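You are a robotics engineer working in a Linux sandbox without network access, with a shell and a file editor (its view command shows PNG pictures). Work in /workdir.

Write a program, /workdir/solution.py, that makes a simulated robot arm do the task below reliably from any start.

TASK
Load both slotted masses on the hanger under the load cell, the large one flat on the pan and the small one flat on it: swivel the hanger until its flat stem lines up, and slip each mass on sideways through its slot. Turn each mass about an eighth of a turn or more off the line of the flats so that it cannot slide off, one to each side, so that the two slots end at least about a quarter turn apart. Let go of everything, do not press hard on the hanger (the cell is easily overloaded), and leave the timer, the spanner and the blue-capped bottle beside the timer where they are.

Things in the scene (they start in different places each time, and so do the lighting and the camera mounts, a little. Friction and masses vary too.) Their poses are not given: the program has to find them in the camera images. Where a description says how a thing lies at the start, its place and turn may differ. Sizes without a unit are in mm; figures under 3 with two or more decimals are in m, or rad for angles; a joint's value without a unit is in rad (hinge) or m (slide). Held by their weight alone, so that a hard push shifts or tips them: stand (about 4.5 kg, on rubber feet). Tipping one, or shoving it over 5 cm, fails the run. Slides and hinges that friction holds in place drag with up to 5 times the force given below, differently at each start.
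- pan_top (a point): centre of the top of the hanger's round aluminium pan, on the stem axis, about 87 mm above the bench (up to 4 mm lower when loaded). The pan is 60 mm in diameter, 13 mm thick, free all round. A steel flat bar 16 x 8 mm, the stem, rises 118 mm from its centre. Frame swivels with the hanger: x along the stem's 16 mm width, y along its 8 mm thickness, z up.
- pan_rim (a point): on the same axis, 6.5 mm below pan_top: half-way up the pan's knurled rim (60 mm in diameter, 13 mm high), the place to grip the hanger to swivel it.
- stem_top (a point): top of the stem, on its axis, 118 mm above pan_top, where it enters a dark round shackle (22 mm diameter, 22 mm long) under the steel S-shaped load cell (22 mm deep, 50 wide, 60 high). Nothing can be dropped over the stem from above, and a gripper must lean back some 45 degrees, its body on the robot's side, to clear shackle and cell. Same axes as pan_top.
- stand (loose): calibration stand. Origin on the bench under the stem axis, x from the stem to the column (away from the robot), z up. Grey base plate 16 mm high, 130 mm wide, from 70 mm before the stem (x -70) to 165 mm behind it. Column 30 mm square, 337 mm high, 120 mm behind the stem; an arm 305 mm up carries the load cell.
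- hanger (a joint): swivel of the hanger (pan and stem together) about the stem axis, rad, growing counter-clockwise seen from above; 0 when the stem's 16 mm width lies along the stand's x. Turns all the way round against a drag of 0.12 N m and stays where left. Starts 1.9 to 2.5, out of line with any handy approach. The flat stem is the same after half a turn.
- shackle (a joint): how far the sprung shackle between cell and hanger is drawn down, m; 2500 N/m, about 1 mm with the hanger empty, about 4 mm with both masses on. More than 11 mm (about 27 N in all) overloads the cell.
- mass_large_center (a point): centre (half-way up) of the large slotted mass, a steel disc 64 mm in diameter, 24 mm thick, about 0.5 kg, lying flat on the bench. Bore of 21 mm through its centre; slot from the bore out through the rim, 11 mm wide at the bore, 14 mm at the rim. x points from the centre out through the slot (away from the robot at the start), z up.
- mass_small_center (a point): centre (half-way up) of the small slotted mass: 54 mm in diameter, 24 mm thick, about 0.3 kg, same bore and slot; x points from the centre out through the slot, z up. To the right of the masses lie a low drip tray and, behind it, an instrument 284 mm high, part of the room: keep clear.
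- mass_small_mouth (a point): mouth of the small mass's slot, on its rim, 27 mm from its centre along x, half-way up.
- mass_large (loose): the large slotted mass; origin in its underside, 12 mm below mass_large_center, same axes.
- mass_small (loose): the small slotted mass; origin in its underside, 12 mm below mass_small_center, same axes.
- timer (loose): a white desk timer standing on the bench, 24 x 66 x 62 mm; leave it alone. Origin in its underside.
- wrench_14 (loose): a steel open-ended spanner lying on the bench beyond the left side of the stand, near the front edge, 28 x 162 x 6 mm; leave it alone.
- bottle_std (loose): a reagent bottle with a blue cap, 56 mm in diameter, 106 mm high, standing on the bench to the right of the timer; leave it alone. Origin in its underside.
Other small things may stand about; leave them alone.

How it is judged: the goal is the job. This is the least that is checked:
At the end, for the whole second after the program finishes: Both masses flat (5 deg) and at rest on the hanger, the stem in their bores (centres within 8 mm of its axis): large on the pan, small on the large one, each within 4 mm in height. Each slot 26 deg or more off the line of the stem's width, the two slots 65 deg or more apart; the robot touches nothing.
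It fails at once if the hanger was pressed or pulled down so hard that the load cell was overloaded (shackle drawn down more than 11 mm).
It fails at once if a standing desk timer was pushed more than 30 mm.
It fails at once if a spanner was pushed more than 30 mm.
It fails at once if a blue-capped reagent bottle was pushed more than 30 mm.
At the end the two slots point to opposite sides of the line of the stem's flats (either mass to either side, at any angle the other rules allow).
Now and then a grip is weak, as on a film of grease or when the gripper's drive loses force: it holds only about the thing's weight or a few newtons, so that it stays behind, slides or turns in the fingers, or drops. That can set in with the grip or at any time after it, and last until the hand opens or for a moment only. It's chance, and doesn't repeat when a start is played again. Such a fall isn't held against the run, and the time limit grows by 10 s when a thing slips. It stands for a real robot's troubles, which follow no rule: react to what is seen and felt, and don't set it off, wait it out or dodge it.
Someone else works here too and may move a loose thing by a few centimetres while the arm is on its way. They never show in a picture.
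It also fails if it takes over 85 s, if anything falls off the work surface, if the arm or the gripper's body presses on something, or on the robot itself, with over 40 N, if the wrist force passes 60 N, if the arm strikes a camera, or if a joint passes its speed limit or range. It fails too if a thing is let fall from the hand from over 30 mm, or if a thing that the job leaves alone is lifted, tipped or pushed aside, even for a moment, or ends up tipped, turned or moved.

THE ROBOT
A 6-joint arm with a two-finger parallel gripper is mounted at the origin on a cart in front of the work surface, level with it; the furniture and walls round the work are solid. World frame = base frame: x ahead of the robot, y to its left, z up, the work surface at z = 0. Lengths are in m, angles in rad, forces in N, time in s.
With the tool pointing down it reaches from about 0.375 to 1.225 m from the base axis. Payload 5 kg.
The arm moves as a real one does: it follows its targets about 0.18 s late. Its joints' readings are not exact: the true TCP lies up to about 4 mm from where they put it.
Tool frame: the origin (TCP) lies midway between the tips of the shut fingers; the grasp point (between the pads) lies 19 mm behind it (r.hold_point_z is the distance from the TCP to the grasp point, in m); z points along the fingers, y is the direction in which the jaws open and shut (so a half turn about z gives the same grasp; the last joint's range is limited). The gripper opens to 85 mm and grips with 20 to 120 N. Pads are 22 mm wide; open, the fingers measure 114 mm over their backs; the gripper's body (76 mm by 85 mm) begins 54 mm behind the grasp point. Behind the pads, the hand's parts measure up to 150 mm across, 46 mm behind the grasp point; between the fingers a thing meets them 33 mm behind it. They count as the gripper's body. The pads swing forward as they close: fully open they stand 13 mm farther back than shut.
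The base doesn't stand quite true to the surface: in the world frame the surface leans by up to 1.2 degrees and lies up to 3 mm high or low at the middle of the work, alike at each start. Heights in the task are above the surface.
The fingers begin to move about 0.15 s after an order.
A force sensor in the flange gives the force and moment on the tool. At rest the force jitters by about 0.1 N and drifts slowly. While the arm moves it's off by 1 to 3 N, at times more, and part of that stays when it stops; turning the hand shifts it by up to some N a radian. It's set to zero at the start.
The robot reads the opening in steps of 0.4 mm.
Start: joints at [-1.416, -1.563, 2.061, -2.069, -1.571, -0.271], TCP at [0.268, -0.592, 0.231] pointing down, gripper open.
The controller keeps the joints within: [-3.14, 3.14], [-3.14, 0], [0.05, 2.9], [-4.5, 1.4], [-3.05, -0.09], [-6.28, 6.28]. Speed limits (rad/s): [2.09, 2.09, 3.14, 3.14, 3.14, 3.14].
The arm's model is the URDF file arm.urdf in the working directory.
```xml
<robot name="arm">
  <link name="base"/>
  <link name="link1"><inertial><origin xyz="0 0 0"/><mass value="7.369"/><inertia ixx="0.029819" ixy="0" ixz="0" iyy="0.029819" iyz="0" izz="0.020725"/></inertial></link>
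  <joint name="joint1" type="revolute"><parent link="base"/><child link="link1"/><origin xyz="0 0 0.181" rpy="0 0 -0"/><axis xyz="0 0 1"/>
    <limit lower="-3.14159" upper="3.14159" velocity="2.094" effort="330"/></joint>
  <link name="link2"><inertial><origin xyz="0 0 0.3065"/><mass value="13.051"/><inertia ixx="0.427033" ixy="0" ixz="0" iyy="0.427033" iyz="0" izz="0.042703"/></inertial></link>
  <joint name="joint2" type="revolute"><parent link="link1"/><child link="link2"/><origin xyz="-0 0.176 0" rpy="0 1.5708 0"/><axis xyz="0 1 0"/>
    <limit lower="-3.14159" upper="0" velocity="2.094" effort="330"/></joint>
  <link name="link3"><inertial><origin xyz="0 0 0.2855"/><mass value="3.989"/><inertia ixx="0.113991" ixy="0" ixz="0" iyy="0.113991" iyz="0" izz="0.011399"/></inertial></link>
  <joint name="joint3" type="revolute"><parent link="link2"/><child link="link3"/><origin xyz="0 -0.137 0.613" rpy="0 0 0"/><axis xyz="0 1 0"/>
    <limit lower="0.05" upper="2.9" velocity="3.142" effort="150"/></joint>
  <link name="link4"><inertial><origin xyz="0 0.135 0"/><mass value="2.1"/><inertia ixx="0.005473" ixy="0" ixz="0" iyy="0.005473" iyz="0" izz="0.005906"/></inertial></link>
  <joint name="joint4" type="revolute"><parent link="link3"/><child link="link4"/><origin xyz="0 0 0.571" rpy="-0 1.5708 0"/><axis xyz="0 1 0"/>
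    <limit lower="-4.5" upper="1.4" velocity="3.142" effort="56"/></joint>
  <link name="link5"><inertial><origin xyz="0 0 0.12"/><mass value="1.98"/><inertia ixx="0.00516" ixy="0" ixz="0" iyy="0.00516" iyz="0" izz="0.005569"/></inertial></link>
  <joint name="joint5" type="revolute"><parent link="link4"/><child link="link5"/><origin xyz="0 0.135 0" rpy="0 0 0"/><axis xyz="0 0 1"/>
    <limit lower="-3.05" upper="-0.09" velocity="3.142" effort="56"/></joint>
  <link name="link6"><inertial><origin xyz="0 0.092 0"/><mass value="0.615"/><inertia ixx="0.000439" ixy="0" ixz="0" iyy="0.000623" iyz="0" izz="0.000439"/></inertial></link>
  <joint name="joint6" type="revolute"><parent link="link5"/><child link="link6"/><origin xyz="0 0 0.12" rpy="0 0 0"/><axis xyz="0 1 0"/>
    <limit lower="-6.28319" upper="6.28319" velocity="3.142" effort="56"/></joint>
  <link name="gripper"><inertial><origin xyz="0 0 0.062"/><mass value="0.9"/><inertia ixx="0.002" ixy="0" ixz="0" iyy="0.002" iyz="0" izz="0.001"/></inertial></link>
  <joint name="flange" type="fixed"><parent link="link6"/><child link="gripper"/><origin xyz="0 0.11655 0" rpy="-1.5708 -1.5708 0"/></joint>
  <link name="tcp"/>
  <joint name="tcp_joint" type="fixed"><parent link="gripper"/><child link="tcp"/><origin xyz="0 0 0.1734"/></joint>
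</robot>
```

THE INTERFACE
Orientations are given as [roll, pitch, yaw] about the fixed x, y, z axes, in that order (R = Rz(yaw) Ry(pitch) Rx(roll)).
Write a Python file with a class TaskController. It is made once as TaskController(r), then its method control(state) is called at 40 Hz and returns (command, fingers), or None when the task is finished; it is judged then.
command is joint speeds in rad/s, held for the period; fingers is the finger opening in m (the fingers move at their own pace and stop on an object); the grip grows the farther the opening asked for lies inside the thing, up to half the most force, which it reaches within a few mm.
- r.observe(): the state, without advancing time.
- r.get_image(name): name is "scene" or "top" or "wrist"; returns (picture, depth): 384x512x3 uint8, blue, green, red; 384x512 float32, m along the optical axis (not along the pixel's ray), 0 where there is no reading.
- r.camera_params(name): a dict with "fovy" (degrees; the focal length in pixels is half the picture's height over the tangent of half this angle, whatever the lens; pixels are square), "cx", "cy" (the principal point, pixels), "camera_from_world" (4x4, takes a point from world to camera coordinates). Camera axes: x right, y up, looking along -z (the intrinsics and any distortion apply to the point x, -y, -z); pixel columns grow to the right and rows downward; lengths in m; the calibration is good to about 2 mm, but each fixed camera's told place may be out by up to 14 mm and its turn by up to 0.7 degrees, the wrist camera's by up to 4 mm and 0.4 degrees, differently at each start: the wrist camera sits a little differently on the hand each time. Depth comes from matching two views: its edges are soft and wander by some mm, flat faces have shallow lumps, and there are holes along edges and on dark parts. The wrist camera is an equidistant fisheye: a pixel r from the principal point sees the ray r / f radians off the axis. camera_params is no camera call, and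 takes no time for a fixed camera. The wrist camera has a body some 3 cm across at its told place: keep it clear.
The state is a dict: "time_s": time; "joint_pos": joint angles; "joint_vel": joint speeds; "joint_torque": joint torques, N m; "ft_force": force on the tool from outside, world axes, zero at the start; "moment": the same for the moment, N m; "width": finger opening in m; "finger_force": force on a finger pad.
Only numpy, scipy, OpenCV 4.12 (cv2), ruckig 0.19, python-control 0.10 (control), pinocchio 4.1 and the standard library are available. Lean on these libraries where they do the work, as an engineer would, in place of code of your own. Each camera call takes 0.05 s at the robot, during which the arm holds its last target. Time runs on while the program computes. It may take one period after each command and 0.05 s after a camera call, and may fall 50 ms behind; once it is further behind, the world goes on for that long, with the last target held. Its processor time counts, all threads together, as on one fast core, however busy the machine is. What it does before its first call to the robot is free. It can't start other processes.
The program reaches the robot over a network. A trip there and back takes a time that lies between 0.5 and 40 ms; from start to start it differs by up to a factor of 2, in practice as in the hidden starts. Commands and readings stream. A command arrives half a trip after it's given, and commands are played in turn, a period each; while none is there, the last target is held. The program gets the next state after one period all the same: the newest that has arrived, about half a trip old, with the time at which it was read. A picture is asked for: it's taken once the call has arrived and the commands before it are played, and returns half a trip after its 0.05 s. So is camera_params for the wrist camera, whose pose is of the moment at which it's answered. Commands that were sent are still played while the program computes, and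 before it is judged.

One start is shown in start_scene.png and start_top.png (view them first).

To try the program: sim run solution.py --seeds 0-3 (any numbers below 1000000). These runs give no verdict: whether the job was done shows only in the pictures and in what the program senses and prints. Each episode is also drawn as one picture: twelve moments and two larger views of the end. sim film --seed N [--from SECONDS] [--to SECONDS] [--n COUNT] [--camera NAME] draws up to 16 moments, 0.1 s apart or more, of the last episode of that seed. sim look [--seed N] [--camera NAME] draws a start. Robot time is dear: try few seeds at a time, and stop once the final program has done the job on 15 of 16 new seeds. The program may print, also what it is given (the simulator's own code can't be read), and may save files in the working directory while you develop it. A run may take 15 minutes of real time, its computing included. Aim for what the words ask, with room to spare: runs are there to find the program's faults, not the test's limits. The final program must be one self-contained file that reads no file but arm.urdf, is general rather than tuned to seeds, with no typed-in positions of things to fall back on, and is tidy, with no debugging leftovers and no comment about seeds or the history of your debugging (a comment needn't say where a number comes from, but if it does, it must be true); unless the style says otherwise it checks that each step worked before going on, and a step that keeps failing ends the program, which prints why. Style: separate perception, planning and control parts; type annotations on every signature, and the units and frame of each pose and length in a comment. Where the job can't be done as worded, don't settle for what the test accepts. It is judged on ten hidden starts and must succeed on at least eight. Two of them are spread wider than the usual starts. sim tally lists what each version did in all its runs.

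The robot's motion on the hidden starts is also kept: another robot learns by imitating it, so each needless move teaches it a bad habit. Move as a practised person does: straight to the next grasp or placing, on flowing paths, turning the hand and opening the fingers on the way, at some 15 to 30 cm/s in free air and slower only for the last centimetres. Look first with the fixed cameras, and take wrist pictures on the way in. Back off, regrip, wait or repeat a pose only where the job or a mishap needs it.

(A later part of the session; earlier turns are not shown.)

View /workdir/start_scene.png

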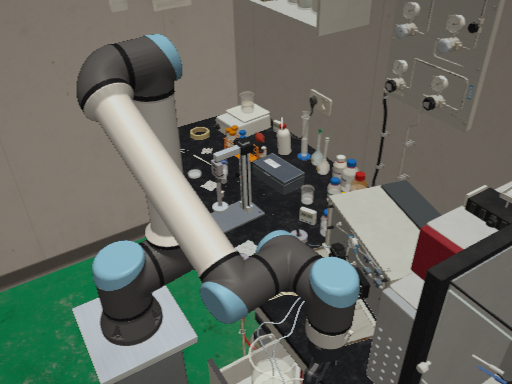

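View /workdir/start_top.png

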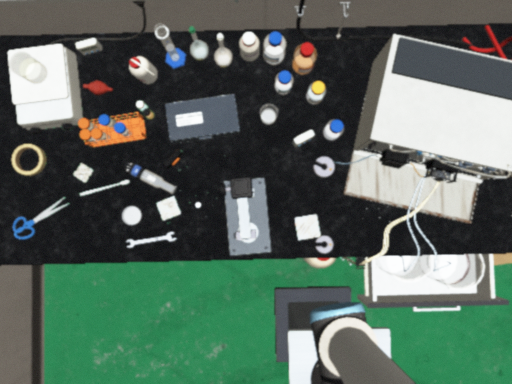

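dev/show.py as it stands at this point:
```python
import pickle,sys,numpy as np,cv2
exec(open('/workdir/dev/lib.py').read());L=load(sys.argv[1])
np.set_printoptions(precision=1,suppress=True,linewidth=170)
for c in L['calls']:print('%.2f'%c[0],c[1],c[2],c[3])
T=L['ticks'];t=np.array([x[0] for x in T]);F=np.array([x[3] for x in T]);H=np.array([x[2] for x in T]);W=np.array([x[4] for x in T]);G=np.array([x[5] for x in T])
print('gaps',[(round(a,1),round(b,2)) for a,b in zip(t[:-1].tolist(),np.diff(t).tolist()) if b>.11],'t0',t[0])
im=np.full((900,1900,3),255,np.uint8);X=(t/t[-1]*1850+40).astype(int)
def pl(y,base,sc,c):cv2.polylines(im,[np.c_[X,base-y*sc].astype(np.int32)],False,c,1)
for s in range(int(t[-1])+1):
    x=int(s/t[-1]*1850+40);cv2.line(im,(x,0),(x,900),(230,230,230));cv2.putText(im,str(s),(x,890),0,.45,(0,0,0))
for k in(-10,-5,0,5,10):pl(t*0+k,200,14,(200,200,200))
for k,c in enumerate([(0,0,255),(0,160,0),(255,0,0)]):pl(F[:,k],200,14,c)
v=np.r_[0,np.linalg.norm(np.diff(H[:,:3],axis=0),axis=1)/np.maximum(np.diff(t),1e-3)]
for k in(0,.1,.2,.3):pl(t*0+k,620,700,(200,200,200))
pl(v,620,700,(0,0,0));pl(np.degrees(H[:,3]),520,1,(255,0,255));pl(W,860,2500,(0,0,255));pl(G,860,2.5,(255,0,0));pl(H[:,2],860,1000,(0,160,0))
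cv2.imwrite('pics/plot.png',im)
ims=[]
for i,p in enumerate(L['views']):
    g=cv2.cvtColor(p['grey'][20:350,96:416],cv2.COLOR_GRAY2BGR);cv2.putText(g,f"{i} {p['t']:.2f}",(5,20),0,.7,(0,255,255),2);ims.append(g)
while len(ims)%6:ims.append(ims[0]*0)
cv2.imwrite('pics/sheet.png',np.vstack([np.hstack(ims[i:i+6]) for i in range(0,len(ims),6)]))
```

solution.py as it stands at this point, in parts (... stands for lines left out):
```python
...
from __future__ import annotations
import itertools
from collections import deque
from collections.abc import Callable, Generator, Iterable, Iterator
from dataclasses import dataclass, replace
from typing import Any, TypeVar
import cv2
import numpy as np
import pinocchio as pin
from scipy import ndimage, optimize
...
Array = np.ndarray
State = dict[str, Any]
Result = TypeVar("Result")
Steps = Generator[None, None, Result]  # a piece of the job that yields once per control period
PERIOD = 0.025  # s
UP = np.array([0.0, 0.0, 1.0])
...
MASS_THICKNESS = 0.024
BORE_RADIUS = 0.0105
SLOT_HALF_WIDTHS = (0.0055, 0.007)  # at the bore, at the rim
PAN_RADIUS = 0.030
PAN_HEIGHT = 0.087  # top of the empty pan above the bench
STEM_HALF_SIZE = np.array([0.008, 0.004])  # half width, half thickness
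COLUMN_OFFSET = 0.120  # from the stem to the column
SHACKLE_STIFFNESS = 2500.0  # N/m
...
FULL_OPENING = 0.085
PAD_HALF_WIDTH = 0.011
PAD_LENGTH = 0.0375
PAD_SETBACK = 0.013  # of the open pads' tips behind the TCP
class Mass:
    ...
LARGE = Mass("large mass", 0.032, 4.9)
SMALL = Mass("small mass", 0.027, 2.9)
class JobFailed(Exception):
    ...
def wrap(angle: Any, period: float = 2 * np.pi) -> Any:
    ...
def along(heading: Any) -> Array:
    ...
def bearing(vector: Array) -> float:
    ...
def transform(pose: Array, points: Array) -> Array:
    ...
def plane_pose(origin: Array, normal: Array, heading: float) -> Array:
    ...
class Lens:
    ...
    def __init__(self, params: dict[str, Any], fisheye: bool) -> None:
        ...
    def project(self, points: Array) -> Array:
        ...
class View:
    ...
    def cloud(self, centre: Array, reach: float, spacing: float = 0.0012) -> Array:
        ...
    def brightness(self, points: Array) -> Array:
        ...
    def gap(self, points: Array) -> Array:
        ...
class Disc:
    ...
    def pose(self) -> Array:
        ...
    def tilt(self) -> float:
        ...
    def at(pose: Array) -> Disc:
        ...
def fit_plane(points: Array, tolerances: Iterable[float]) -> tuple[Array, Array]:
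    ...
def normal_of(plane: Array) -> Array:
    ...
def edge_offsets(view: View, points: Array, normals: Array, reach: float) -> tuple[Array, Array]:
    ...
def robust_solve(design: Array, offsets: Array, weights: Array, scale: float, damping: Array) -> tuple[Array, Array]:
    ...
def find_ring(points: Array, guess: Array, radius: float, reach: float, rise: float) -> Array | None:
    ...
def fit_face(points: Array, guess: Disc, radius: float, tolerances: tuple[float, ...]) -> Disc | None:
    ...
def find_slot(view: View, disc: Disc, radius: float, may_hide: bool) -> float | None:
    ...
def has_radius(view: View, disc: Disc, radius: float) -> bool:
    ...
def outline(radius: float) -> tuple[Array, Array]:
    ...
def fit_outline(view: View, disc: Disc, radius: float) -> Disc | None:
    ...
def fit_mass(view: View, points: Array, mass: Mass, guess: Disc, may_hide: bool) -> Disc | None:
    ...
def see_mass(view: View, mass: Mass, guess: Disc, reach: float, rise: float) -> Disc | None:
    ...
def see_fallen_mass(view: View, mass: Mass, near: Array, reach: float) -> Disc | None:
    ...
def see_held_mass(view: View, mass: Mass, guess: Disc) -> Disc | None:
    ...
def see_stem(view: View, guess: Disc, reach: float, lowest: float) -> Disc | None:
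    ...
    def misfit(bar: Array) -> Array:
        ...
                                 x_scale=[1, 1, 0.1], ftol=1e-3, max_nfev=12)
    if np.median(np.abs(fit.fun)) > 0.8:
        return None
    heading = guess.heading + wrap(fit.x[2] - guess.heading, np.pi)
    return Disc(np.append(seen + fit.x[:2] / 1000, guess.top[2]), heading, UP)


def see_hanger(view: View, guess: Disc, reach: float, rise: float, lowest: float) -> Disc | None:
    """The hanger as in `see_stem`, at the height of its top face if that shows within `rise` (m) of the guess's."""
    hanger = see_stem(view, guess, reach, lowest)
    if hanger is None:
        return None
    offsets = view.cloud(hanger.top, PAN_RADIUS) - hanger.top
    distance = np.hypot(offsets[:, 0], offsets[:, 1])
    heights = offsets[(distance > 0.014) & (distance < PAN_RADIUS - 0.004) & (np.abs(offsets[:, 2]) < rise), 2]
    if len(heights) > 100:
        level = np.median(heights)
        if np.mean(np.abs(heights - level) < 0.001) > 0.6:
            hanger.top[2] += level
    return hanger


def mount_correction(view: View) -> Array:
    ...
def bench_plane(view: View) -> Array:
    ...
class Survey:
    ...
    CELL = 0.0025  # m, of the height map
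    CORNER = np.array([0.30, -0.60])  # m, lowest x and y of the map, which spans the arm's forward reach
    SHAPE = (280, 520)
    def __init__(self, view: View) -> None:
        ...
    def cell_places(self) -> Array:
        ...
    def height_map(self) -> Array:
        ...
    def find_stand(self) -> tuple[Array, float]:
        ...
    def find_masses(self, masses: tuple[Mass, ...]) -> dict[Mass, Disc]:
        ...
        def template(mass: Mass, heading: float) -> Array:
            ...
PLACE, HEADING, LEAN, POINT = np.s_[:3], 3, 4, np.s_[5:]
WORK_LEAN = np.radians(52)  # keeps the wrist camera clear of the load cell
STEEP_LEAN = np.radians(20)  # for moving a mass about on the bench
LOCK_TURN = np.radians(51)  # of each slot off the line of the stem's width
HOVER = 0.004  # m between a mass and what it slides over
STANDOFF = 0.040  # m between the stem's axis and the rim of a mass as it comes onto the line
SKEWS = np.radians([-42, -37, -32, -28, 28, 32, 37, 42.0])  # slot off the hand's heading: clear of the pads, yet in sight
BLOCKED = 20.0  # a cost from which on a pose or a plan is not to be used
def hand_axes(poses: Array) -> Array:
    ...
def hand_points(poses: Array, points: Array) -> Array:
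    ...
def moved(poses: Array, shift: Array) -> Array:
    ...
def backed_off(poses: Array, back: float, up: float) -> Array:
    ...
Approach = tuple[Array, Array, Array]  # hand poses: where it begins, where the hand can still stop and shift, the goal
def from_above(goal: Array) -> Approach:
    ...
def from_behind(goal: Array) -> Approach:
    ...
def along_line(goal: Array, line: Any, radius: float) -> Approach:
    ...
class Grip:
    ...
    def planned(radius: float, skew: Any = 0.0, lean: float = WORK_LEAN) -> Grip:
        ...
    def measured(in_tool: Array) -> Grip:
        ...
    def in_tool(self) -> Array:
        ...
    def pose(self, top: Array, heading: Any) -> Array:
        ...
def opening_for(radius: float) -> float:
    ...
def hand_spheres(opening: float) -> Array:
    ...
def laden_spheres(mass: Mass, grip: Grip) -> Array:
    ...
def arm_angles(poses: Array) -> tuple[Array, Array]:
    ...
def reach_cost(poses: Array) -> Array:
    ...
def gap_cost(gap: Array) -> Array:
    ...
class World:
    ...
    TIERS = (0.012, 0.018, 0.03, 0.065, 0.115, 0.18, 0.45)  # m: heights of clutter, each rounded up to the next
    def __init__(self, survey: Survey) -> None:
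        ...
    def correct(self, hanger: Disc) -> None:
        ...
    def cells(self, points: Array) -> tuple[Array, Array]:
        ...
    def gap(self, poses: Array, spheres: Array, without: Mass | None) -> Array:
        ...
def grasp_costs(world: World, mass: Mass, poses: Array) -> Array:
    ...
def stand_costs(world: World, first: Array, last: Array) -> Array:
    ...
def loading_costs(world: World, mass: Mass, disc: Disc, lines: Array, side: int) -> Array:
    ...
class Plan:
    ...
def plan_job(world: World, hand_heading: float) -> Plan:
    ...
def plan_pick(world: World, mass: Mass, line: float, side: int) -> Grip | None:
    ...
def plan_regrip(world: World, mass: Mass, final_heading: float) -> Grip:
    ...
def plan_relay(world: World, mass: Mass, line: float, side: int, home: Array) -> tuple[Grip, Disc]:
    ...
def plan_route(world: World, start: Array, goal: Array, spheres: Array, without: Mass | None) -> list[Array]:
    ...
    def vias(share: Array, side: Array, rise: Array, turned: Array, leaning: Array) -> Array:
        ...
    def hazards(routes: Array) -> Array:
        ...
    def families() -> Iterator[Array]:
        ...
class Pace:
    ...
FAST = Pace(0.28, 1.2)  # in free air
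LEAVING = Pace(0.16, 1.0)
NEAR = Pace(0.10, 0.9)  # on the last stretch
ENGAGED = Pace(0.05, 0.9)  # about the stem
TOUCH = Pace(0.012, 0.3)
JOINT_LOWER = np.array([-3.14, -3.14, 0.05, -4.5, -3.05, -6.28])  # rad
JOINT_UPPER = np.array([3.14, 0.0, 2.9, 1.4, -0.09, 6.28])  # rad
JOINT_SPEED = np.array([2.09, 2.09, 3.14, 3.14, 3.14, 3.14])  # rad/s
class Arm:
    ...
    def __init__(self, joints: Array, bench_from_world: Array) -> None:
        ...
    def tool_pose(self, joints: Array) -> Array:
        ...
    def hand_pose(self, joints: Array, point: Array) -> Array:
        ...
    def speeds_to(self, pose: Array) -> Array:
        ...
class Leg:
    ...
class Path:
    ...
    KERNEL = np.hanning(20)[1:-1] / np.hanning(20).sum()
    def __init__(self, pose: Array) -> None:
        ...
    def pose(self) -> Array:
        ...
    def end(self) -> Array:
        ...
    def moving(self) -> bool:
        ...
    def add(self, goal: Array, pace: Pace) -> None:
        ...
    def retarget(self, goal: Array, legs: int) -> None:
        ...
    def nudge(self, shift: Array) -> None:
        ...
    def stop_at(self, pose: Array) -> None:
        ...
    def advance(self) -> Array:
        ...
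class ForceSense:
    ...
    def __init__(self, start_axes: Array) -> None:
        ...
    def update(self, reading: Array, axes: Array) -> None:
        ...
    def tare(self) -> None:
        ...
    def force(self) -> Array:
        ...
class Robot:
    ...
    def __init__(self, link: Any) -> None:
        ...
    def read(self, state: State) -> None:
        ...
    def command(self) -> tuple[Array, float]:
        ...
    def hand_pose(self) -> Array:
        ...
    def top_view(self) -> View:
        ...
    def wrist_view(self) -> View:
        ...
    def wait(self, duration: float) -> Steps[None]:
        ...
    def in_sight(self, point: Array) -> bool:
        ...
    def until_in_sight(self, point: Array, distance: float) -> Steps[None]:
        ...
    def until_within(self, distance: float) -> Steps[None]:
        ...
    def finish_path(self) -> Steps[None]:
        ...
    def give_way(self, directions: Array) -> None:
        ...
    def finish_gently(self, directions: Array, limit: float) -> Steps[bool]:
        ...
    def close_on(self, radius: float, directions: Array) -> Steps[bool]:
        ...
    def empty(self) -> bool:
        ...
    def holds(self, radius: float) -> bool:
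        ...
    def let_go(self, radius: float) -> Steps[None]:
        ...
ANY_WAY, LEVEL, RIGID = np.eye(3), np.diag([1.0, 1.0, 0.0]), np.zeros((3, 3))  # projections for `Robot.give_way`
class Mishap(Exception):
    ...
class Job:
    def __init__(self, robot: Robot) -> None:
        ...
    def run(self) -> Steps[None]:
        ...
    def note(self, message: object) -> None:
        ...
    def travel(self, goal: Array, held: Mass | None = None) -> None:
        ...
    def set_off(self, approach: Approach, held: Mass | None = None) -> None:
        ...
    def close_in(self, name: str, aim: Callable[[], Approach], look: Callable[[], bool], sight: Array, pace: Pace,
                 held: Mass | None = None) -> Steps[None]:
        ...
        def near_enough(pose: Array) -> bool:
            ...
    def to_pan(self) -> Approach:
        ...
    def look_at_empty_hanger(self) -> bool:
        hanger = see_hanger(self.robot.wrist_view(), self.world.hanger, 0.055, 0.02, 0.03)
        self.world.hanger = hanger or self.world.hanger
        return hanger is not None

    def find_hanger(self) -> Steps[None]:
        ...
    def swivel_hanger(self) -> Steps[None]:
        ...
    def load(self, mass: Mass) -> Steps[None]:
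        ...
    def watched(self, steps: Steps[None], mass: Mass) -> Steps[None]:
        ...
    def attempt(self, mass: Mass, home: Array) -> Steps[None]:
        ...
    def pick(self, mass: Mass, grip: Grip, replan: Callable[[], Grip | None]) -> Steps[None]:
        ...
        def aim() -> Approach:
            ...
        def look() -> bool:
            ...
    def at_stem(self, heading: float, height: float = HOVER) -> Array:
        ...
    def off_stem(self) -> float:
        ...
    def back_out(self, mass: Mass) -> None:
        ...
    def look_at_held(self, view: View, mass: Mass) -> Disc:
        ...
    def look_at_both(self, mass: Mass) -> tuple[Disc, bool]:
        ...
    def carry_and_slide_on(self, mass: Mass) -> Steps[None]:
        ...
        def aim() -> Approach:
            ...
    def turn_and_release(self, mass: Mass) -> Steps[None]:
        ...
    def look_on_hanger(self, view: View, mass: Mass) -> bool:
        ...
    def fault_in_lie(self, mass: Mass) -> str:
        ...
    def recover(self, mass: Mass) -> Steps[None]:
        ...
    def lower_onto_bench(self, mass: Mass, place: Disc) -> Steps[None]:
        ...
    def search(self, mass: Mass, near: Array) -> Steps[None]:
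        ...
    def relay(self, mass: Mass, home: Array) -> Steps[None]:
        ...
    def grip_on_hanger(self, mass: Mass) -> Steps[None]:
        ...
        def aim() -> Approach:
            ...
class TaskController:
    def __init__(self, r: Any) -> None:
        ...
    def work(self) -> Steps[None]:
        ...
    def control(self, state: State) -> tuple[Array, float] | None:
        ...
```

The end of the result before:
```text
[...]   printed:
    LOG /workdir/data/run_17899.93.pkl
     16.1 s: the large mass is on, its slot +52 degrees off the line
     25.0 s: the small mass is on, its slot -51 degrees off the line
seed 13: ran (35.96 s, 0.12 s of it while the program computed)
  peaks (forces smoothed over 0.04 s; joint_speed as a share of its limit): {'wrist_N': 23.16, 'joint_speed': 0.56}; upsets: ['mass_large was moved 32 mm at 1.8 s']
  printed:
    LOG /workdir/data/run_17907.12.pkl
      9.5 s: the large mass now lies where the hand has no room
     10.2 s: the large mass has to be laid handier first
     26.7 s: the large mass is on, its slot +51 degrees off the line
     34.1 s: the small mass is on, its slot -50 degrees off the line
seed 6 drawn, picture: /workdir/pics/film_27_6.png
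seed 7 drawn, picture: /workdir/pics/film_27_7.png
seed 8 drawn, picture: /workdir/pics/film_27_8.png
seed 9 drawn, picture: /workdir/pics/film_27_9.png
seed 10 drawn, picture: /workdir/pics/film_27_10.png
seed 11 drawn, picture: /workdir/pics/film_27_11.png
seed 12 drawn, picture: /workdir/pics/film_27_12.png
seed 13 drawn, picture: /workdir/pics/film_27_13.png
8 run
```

```bash
cd /workdir; python dev/show.py data/run_17896.56.pkl | grep plan; cp pics/plot.png pics/plot5.png; python dev/show.py data/run_17907.12.pkl | head -40; cat > dev/stats.py <<'E'
exec(open('dev/lib.py').read())
import re
for f in re.findall(r'/workdir/data/run\S*pkl',open('dev/last.txt').read()):
    L=load(f);T=L['ticks'];t=np.array([x[0] for x in T]);F=np.array([x[3] for x in T]);H=np.array([x[2] for x in T]);G=np.array([x[5] for x in T])
    hs=[c for c in L['calls'] if c[1]=='see_hanger' and c[3][:3]=='top'];st=np.array(re.findall(r'[-\d.]+',hs[-1][3])[:2],float)/1e3
    at=(np.hypot(*(H[:,:2]-st).T)<.045)&(G>5);seg=ndimage.label(at)[0]
    print(f[-12:],[f"{np.hypot(*F[seg==k,:2].T).max():.1f}/{F[seg==k,2].max():.1f}" for k in range(1,seg.max()+1)],'None:',[(c[1][4:],c[2]) for c in L['calls'] if c[3].startswith('None')],[c[3][:40] for c in L['calls'] if c[1]=='plan_job'][-1],'gap',np.diff(t)[1:].max().round(2))
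E
python dev/stats.py
```

View /workdir/pics/film_27_13.png

View /workdir/pics/sheet.png

View /workdir/pics/plot5.png

```text
0.00 plan_job 0 line -0 swivel 64 pan 5 side 1  [24ms]
0.00 plan_route 0 [[0.43, 0.05, 0.15, -1.14, 0.38], [0.38, 0.35, 0.12, 0.09, 0.91]]  [48ms]
3.91 plan_job 1 line -5 swivel 75 pan -5 side 1  [22ms]
3.93 plan_route 1 [[0.4, 0.37, 0.12, -0.09, 0.91]]  [5ms]
7.77 plan_pick 4 pt [  3.2   0.  -18.7] lean 52.0 skew 32.0  [4ms]
7.77 plan_route 4 [[0.4, -0.11, 0.1, 1.19, 0.91]]  [4ms]
11.37 plan_route 6 [[0.48, 0.04, 0.16, -0.05, 0.47], [0.35, 0.19, 0.13, -0.63, 0.54], [0.41, 0.37, 0.14, -0.69, 0.91]]  [51ms]
18.41 plan_pick 12 pt [  3.2   0.  -16.5] lean 52.0 skew 37.0  [8ms]
18.41 plan_route 12 [[0.47, 0.24, 0.17, 0.75, 0.9], [0.67, 0.09, 0.1, 0.75, 0.91]]  [124ms]
21.89 plan_route 14 [[0.45, 0.23, 0.17, 0.08, 0.91], [0.41, 0.37, 0.16, -0.78, 0.91]]  [48ms]
23.74 plan_route 16 [[0.41, 0.36, 0.16, -0.65, 0.9]]  [4ms]
0.00 mount_correction 0 [ 4.64086216e-05 -3.14359926e-03  2.37492053e-03]  [12ms]
0.00 plan_job 0 line 75 swivel -46 pan 75 side 1  [28ms]
0.00 plan_route 0 [[0.44, 0.05, 0.15, 1.31, 0.38], [0.46, 0.34, 0.11, 1.31, 0.91]]  [16ms]
3.83 see_hanger 1 top [468.1 409.8  94.3] h 105.7 tilt 0.0  [8ms]
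3.86 see_mass 1 None  [1ms]
3.93 see_mass 1 None  [4ms]
3.96 plan_job 1 line 75 swivel -31 pan 75 side 1  [23ms]
4.06 see_hanger 2 top [467.6 409.9  94. ] h 105.7 tilt 0.0  [8ms]
4.31 see_hanger 3 top [467.4 410.   93.7] h 105.7 tilt 0.0  [6ms]
6.71 see_hanger 4 top [466.1 410.6  92.9] h 75.7 tilt 0.0  [12ms]
6.71 plan_pick 4 pt [  3.2   0.  -18.7] lean 52.0 skew 32.0  [8ms]
6.71 plan_route 4 [[0.48, 0.21, 0.1, 1.01, 0.91], [0.46, -0.17, 0.09, 1.01, 0.91]]  [24ms]
9.43 see_mass 5 top [ 465.9 -161.5   30.8] h 88.1 tilt 0.1  [12ms]
9.43 plan_pick 5 None  [4ms]
9.46 plan_route 5 [[0.43, -0.21, 0.12, 1.01, 0.91]]  [0ms]
10.21 see_mass 6 top [ 466.  -162.7   31.5] h 88.1 tilt 0.4  [15ms]
10.21 plan_pick 6 None  [4ms]
10.21 plan_relay 6 pt [ -2.3   0.  -23.1] lean 20.0 skew 150.0 | top [484.  -27.9  31.3] h 105.7 tilt 0.0  [52ms]
10.21 plan_route 6 [[0.44, -0.12, 0.09, -1.08, 0.35]]  [4ms]
10.62 see_mass 7 top [ 466.4 -162.1   31. ] h 87.9 tilt 0.7  [16ms]
12.79 see_mass 8 top [ 466.2 -159.1   30.6] h 89.2 tilt 0.6  [12ms]
13.67 plan_route 8 [[0.48, -0.03, 0.05, -0.77, 0.35]]  [3ms]
17.34 plan_pick 8 pt [  3.2   0.  -18.7] lean 52.0 skew 32.0  [4ms]
17.34 plan_route 8 [[0.47, -0.07, 0.09, 1.29, 0.91]]  [8ms]
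17.69 see_mass 9 top [483.4 -27.6  29.9] h 106.4 tilt 0.3  [14ms]
17.69 see_mass 10 top [483.5 -27.6  29.9] h 106.5 tilt 0.4  [20ms]
21.02 plan_route 10 [[0.45, 0.34, 0.13, 0.76, 0.91]]  [1ms]
21.57 see_held_mass 11 top [482.4 -21.6  54.2] h 104.5 tilt 0.2 pt [  1.9  -0.1 -19.5] lean 52.2 skew 30.6 [14ms]
22.82 see_held_mass 12 top [455.7 262.7 111.6] h 80.9 tilt 0.7 pt [  1.8  -0.1 -19.5] lean 52.0 skew 30.7 [11ms]
22.82 see_hanger 12 top [465.9 412.1  94.3] h 75.7 tilt 0.0  [12ms]
23.38 see_held_mass 13 top [452.  355.8 122.4] h 76.0 tilt 0.4 pt [  1.7  -0.  -19.7] lean 52.3 skew 31.1 [8ms]
23.38 see_hanger 13 top [466.3 410.7  93.6] h 75.7 tilt 0.0  [12ms]
24.48 see_held_mass 14 top [465.5 407.4 121.3] h 74.4 tilt 0.1 pt [  1.8  -0.1 -19.5] lean 52.1 skew 29.8 [7ms]
24.48 see_hanger 14 top [466.3 410.7  93.6] h 75.6 tilt 0.0  [8ms]
26.65 see_stem 15 top [467.8 410.1  93.6] h 75.6 tilt 0.0  [12ms]
26.65 see_mass 15 top [466.1 409.9 115.8] h 126.6 tilt 0.4  [16ms]
26.65 plan_pick 15 pt [  3.2   0.  -16.5] lean 52.0 skew 28.0  [4ms]
26.65 plan_route 15 [[0.56, 0.16, 0.09, 0.56, 0.91]]  [4ms]
28.05 see_mass 16 top [595.8 180.9  29.7] h 61.1 tilt 0.4  [17ms]
28.45 see_mass 17 top [595.5 180.8  29.4] h 60.9 tilt 0.6  [18ms]
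17796.01.pkl ['6.8/4.6', '1.3/8.0', '1.2/0.5'] None: [('mass', 1)] line -14 swivel 22 pan 55 side 1  [38ms] gap 0.08
17795.98.pkl ['4.9/3.5', '2.6/4.6', '1.9/0.7'] None: [('mass', 1), ('mass', 1)] line 74 swivel -38 pan 75 side 1  [25ms] gap 0.08
17797.19.pkl ['7.4/4.1', '1.9/5.4', '1.0/2.2'] None: [('mass', 1), ('hanger', 15)] line 77 swivel -71 pan 70 side -1  [23ms gap 0.08
17796.78.pkl ['5.4/4.0', '1.2/3.1', '1.1/2.6'] None: [('mass', 1), ('mass', 1), ('hanger', 8)] line 81 swivel -59 pan 70 side 1  [29ms] gap 0.08
17893.30.pkl ['6.6/4.6', '3.4/3.2', '1.5/0.3'] None: [('mass', 1)] line 71 swivel -47 pan 75 side 1  [38ms] gap 0.08
17896.56.pkl ['5.7/4.8', '2.9/11.8', '1.7/2.9'] None: [('mass', 1), ('mass', 1), ('hanger', 8)] line -5 swivel 75 pan -5 side 1  [22ms] gap 0.08
17899.93.pkl ['5.9/4.3', '2.5/4.3', '2.3/1.4'] None: [('mass', 1), ('mass', 1)] line 53 swivel -60 pan 75 side 1  [26ms] gap 0.08
17907.12.pkl ['4.8/4.4', '1.8/3.8', '1.5/0.5'] None: [('mass', 1), ('mass', 1), ('_pick', 5), ('_pick', 6)] line 75 swivel -31 pan 75 side 1  [23ms] gap 0.12
```

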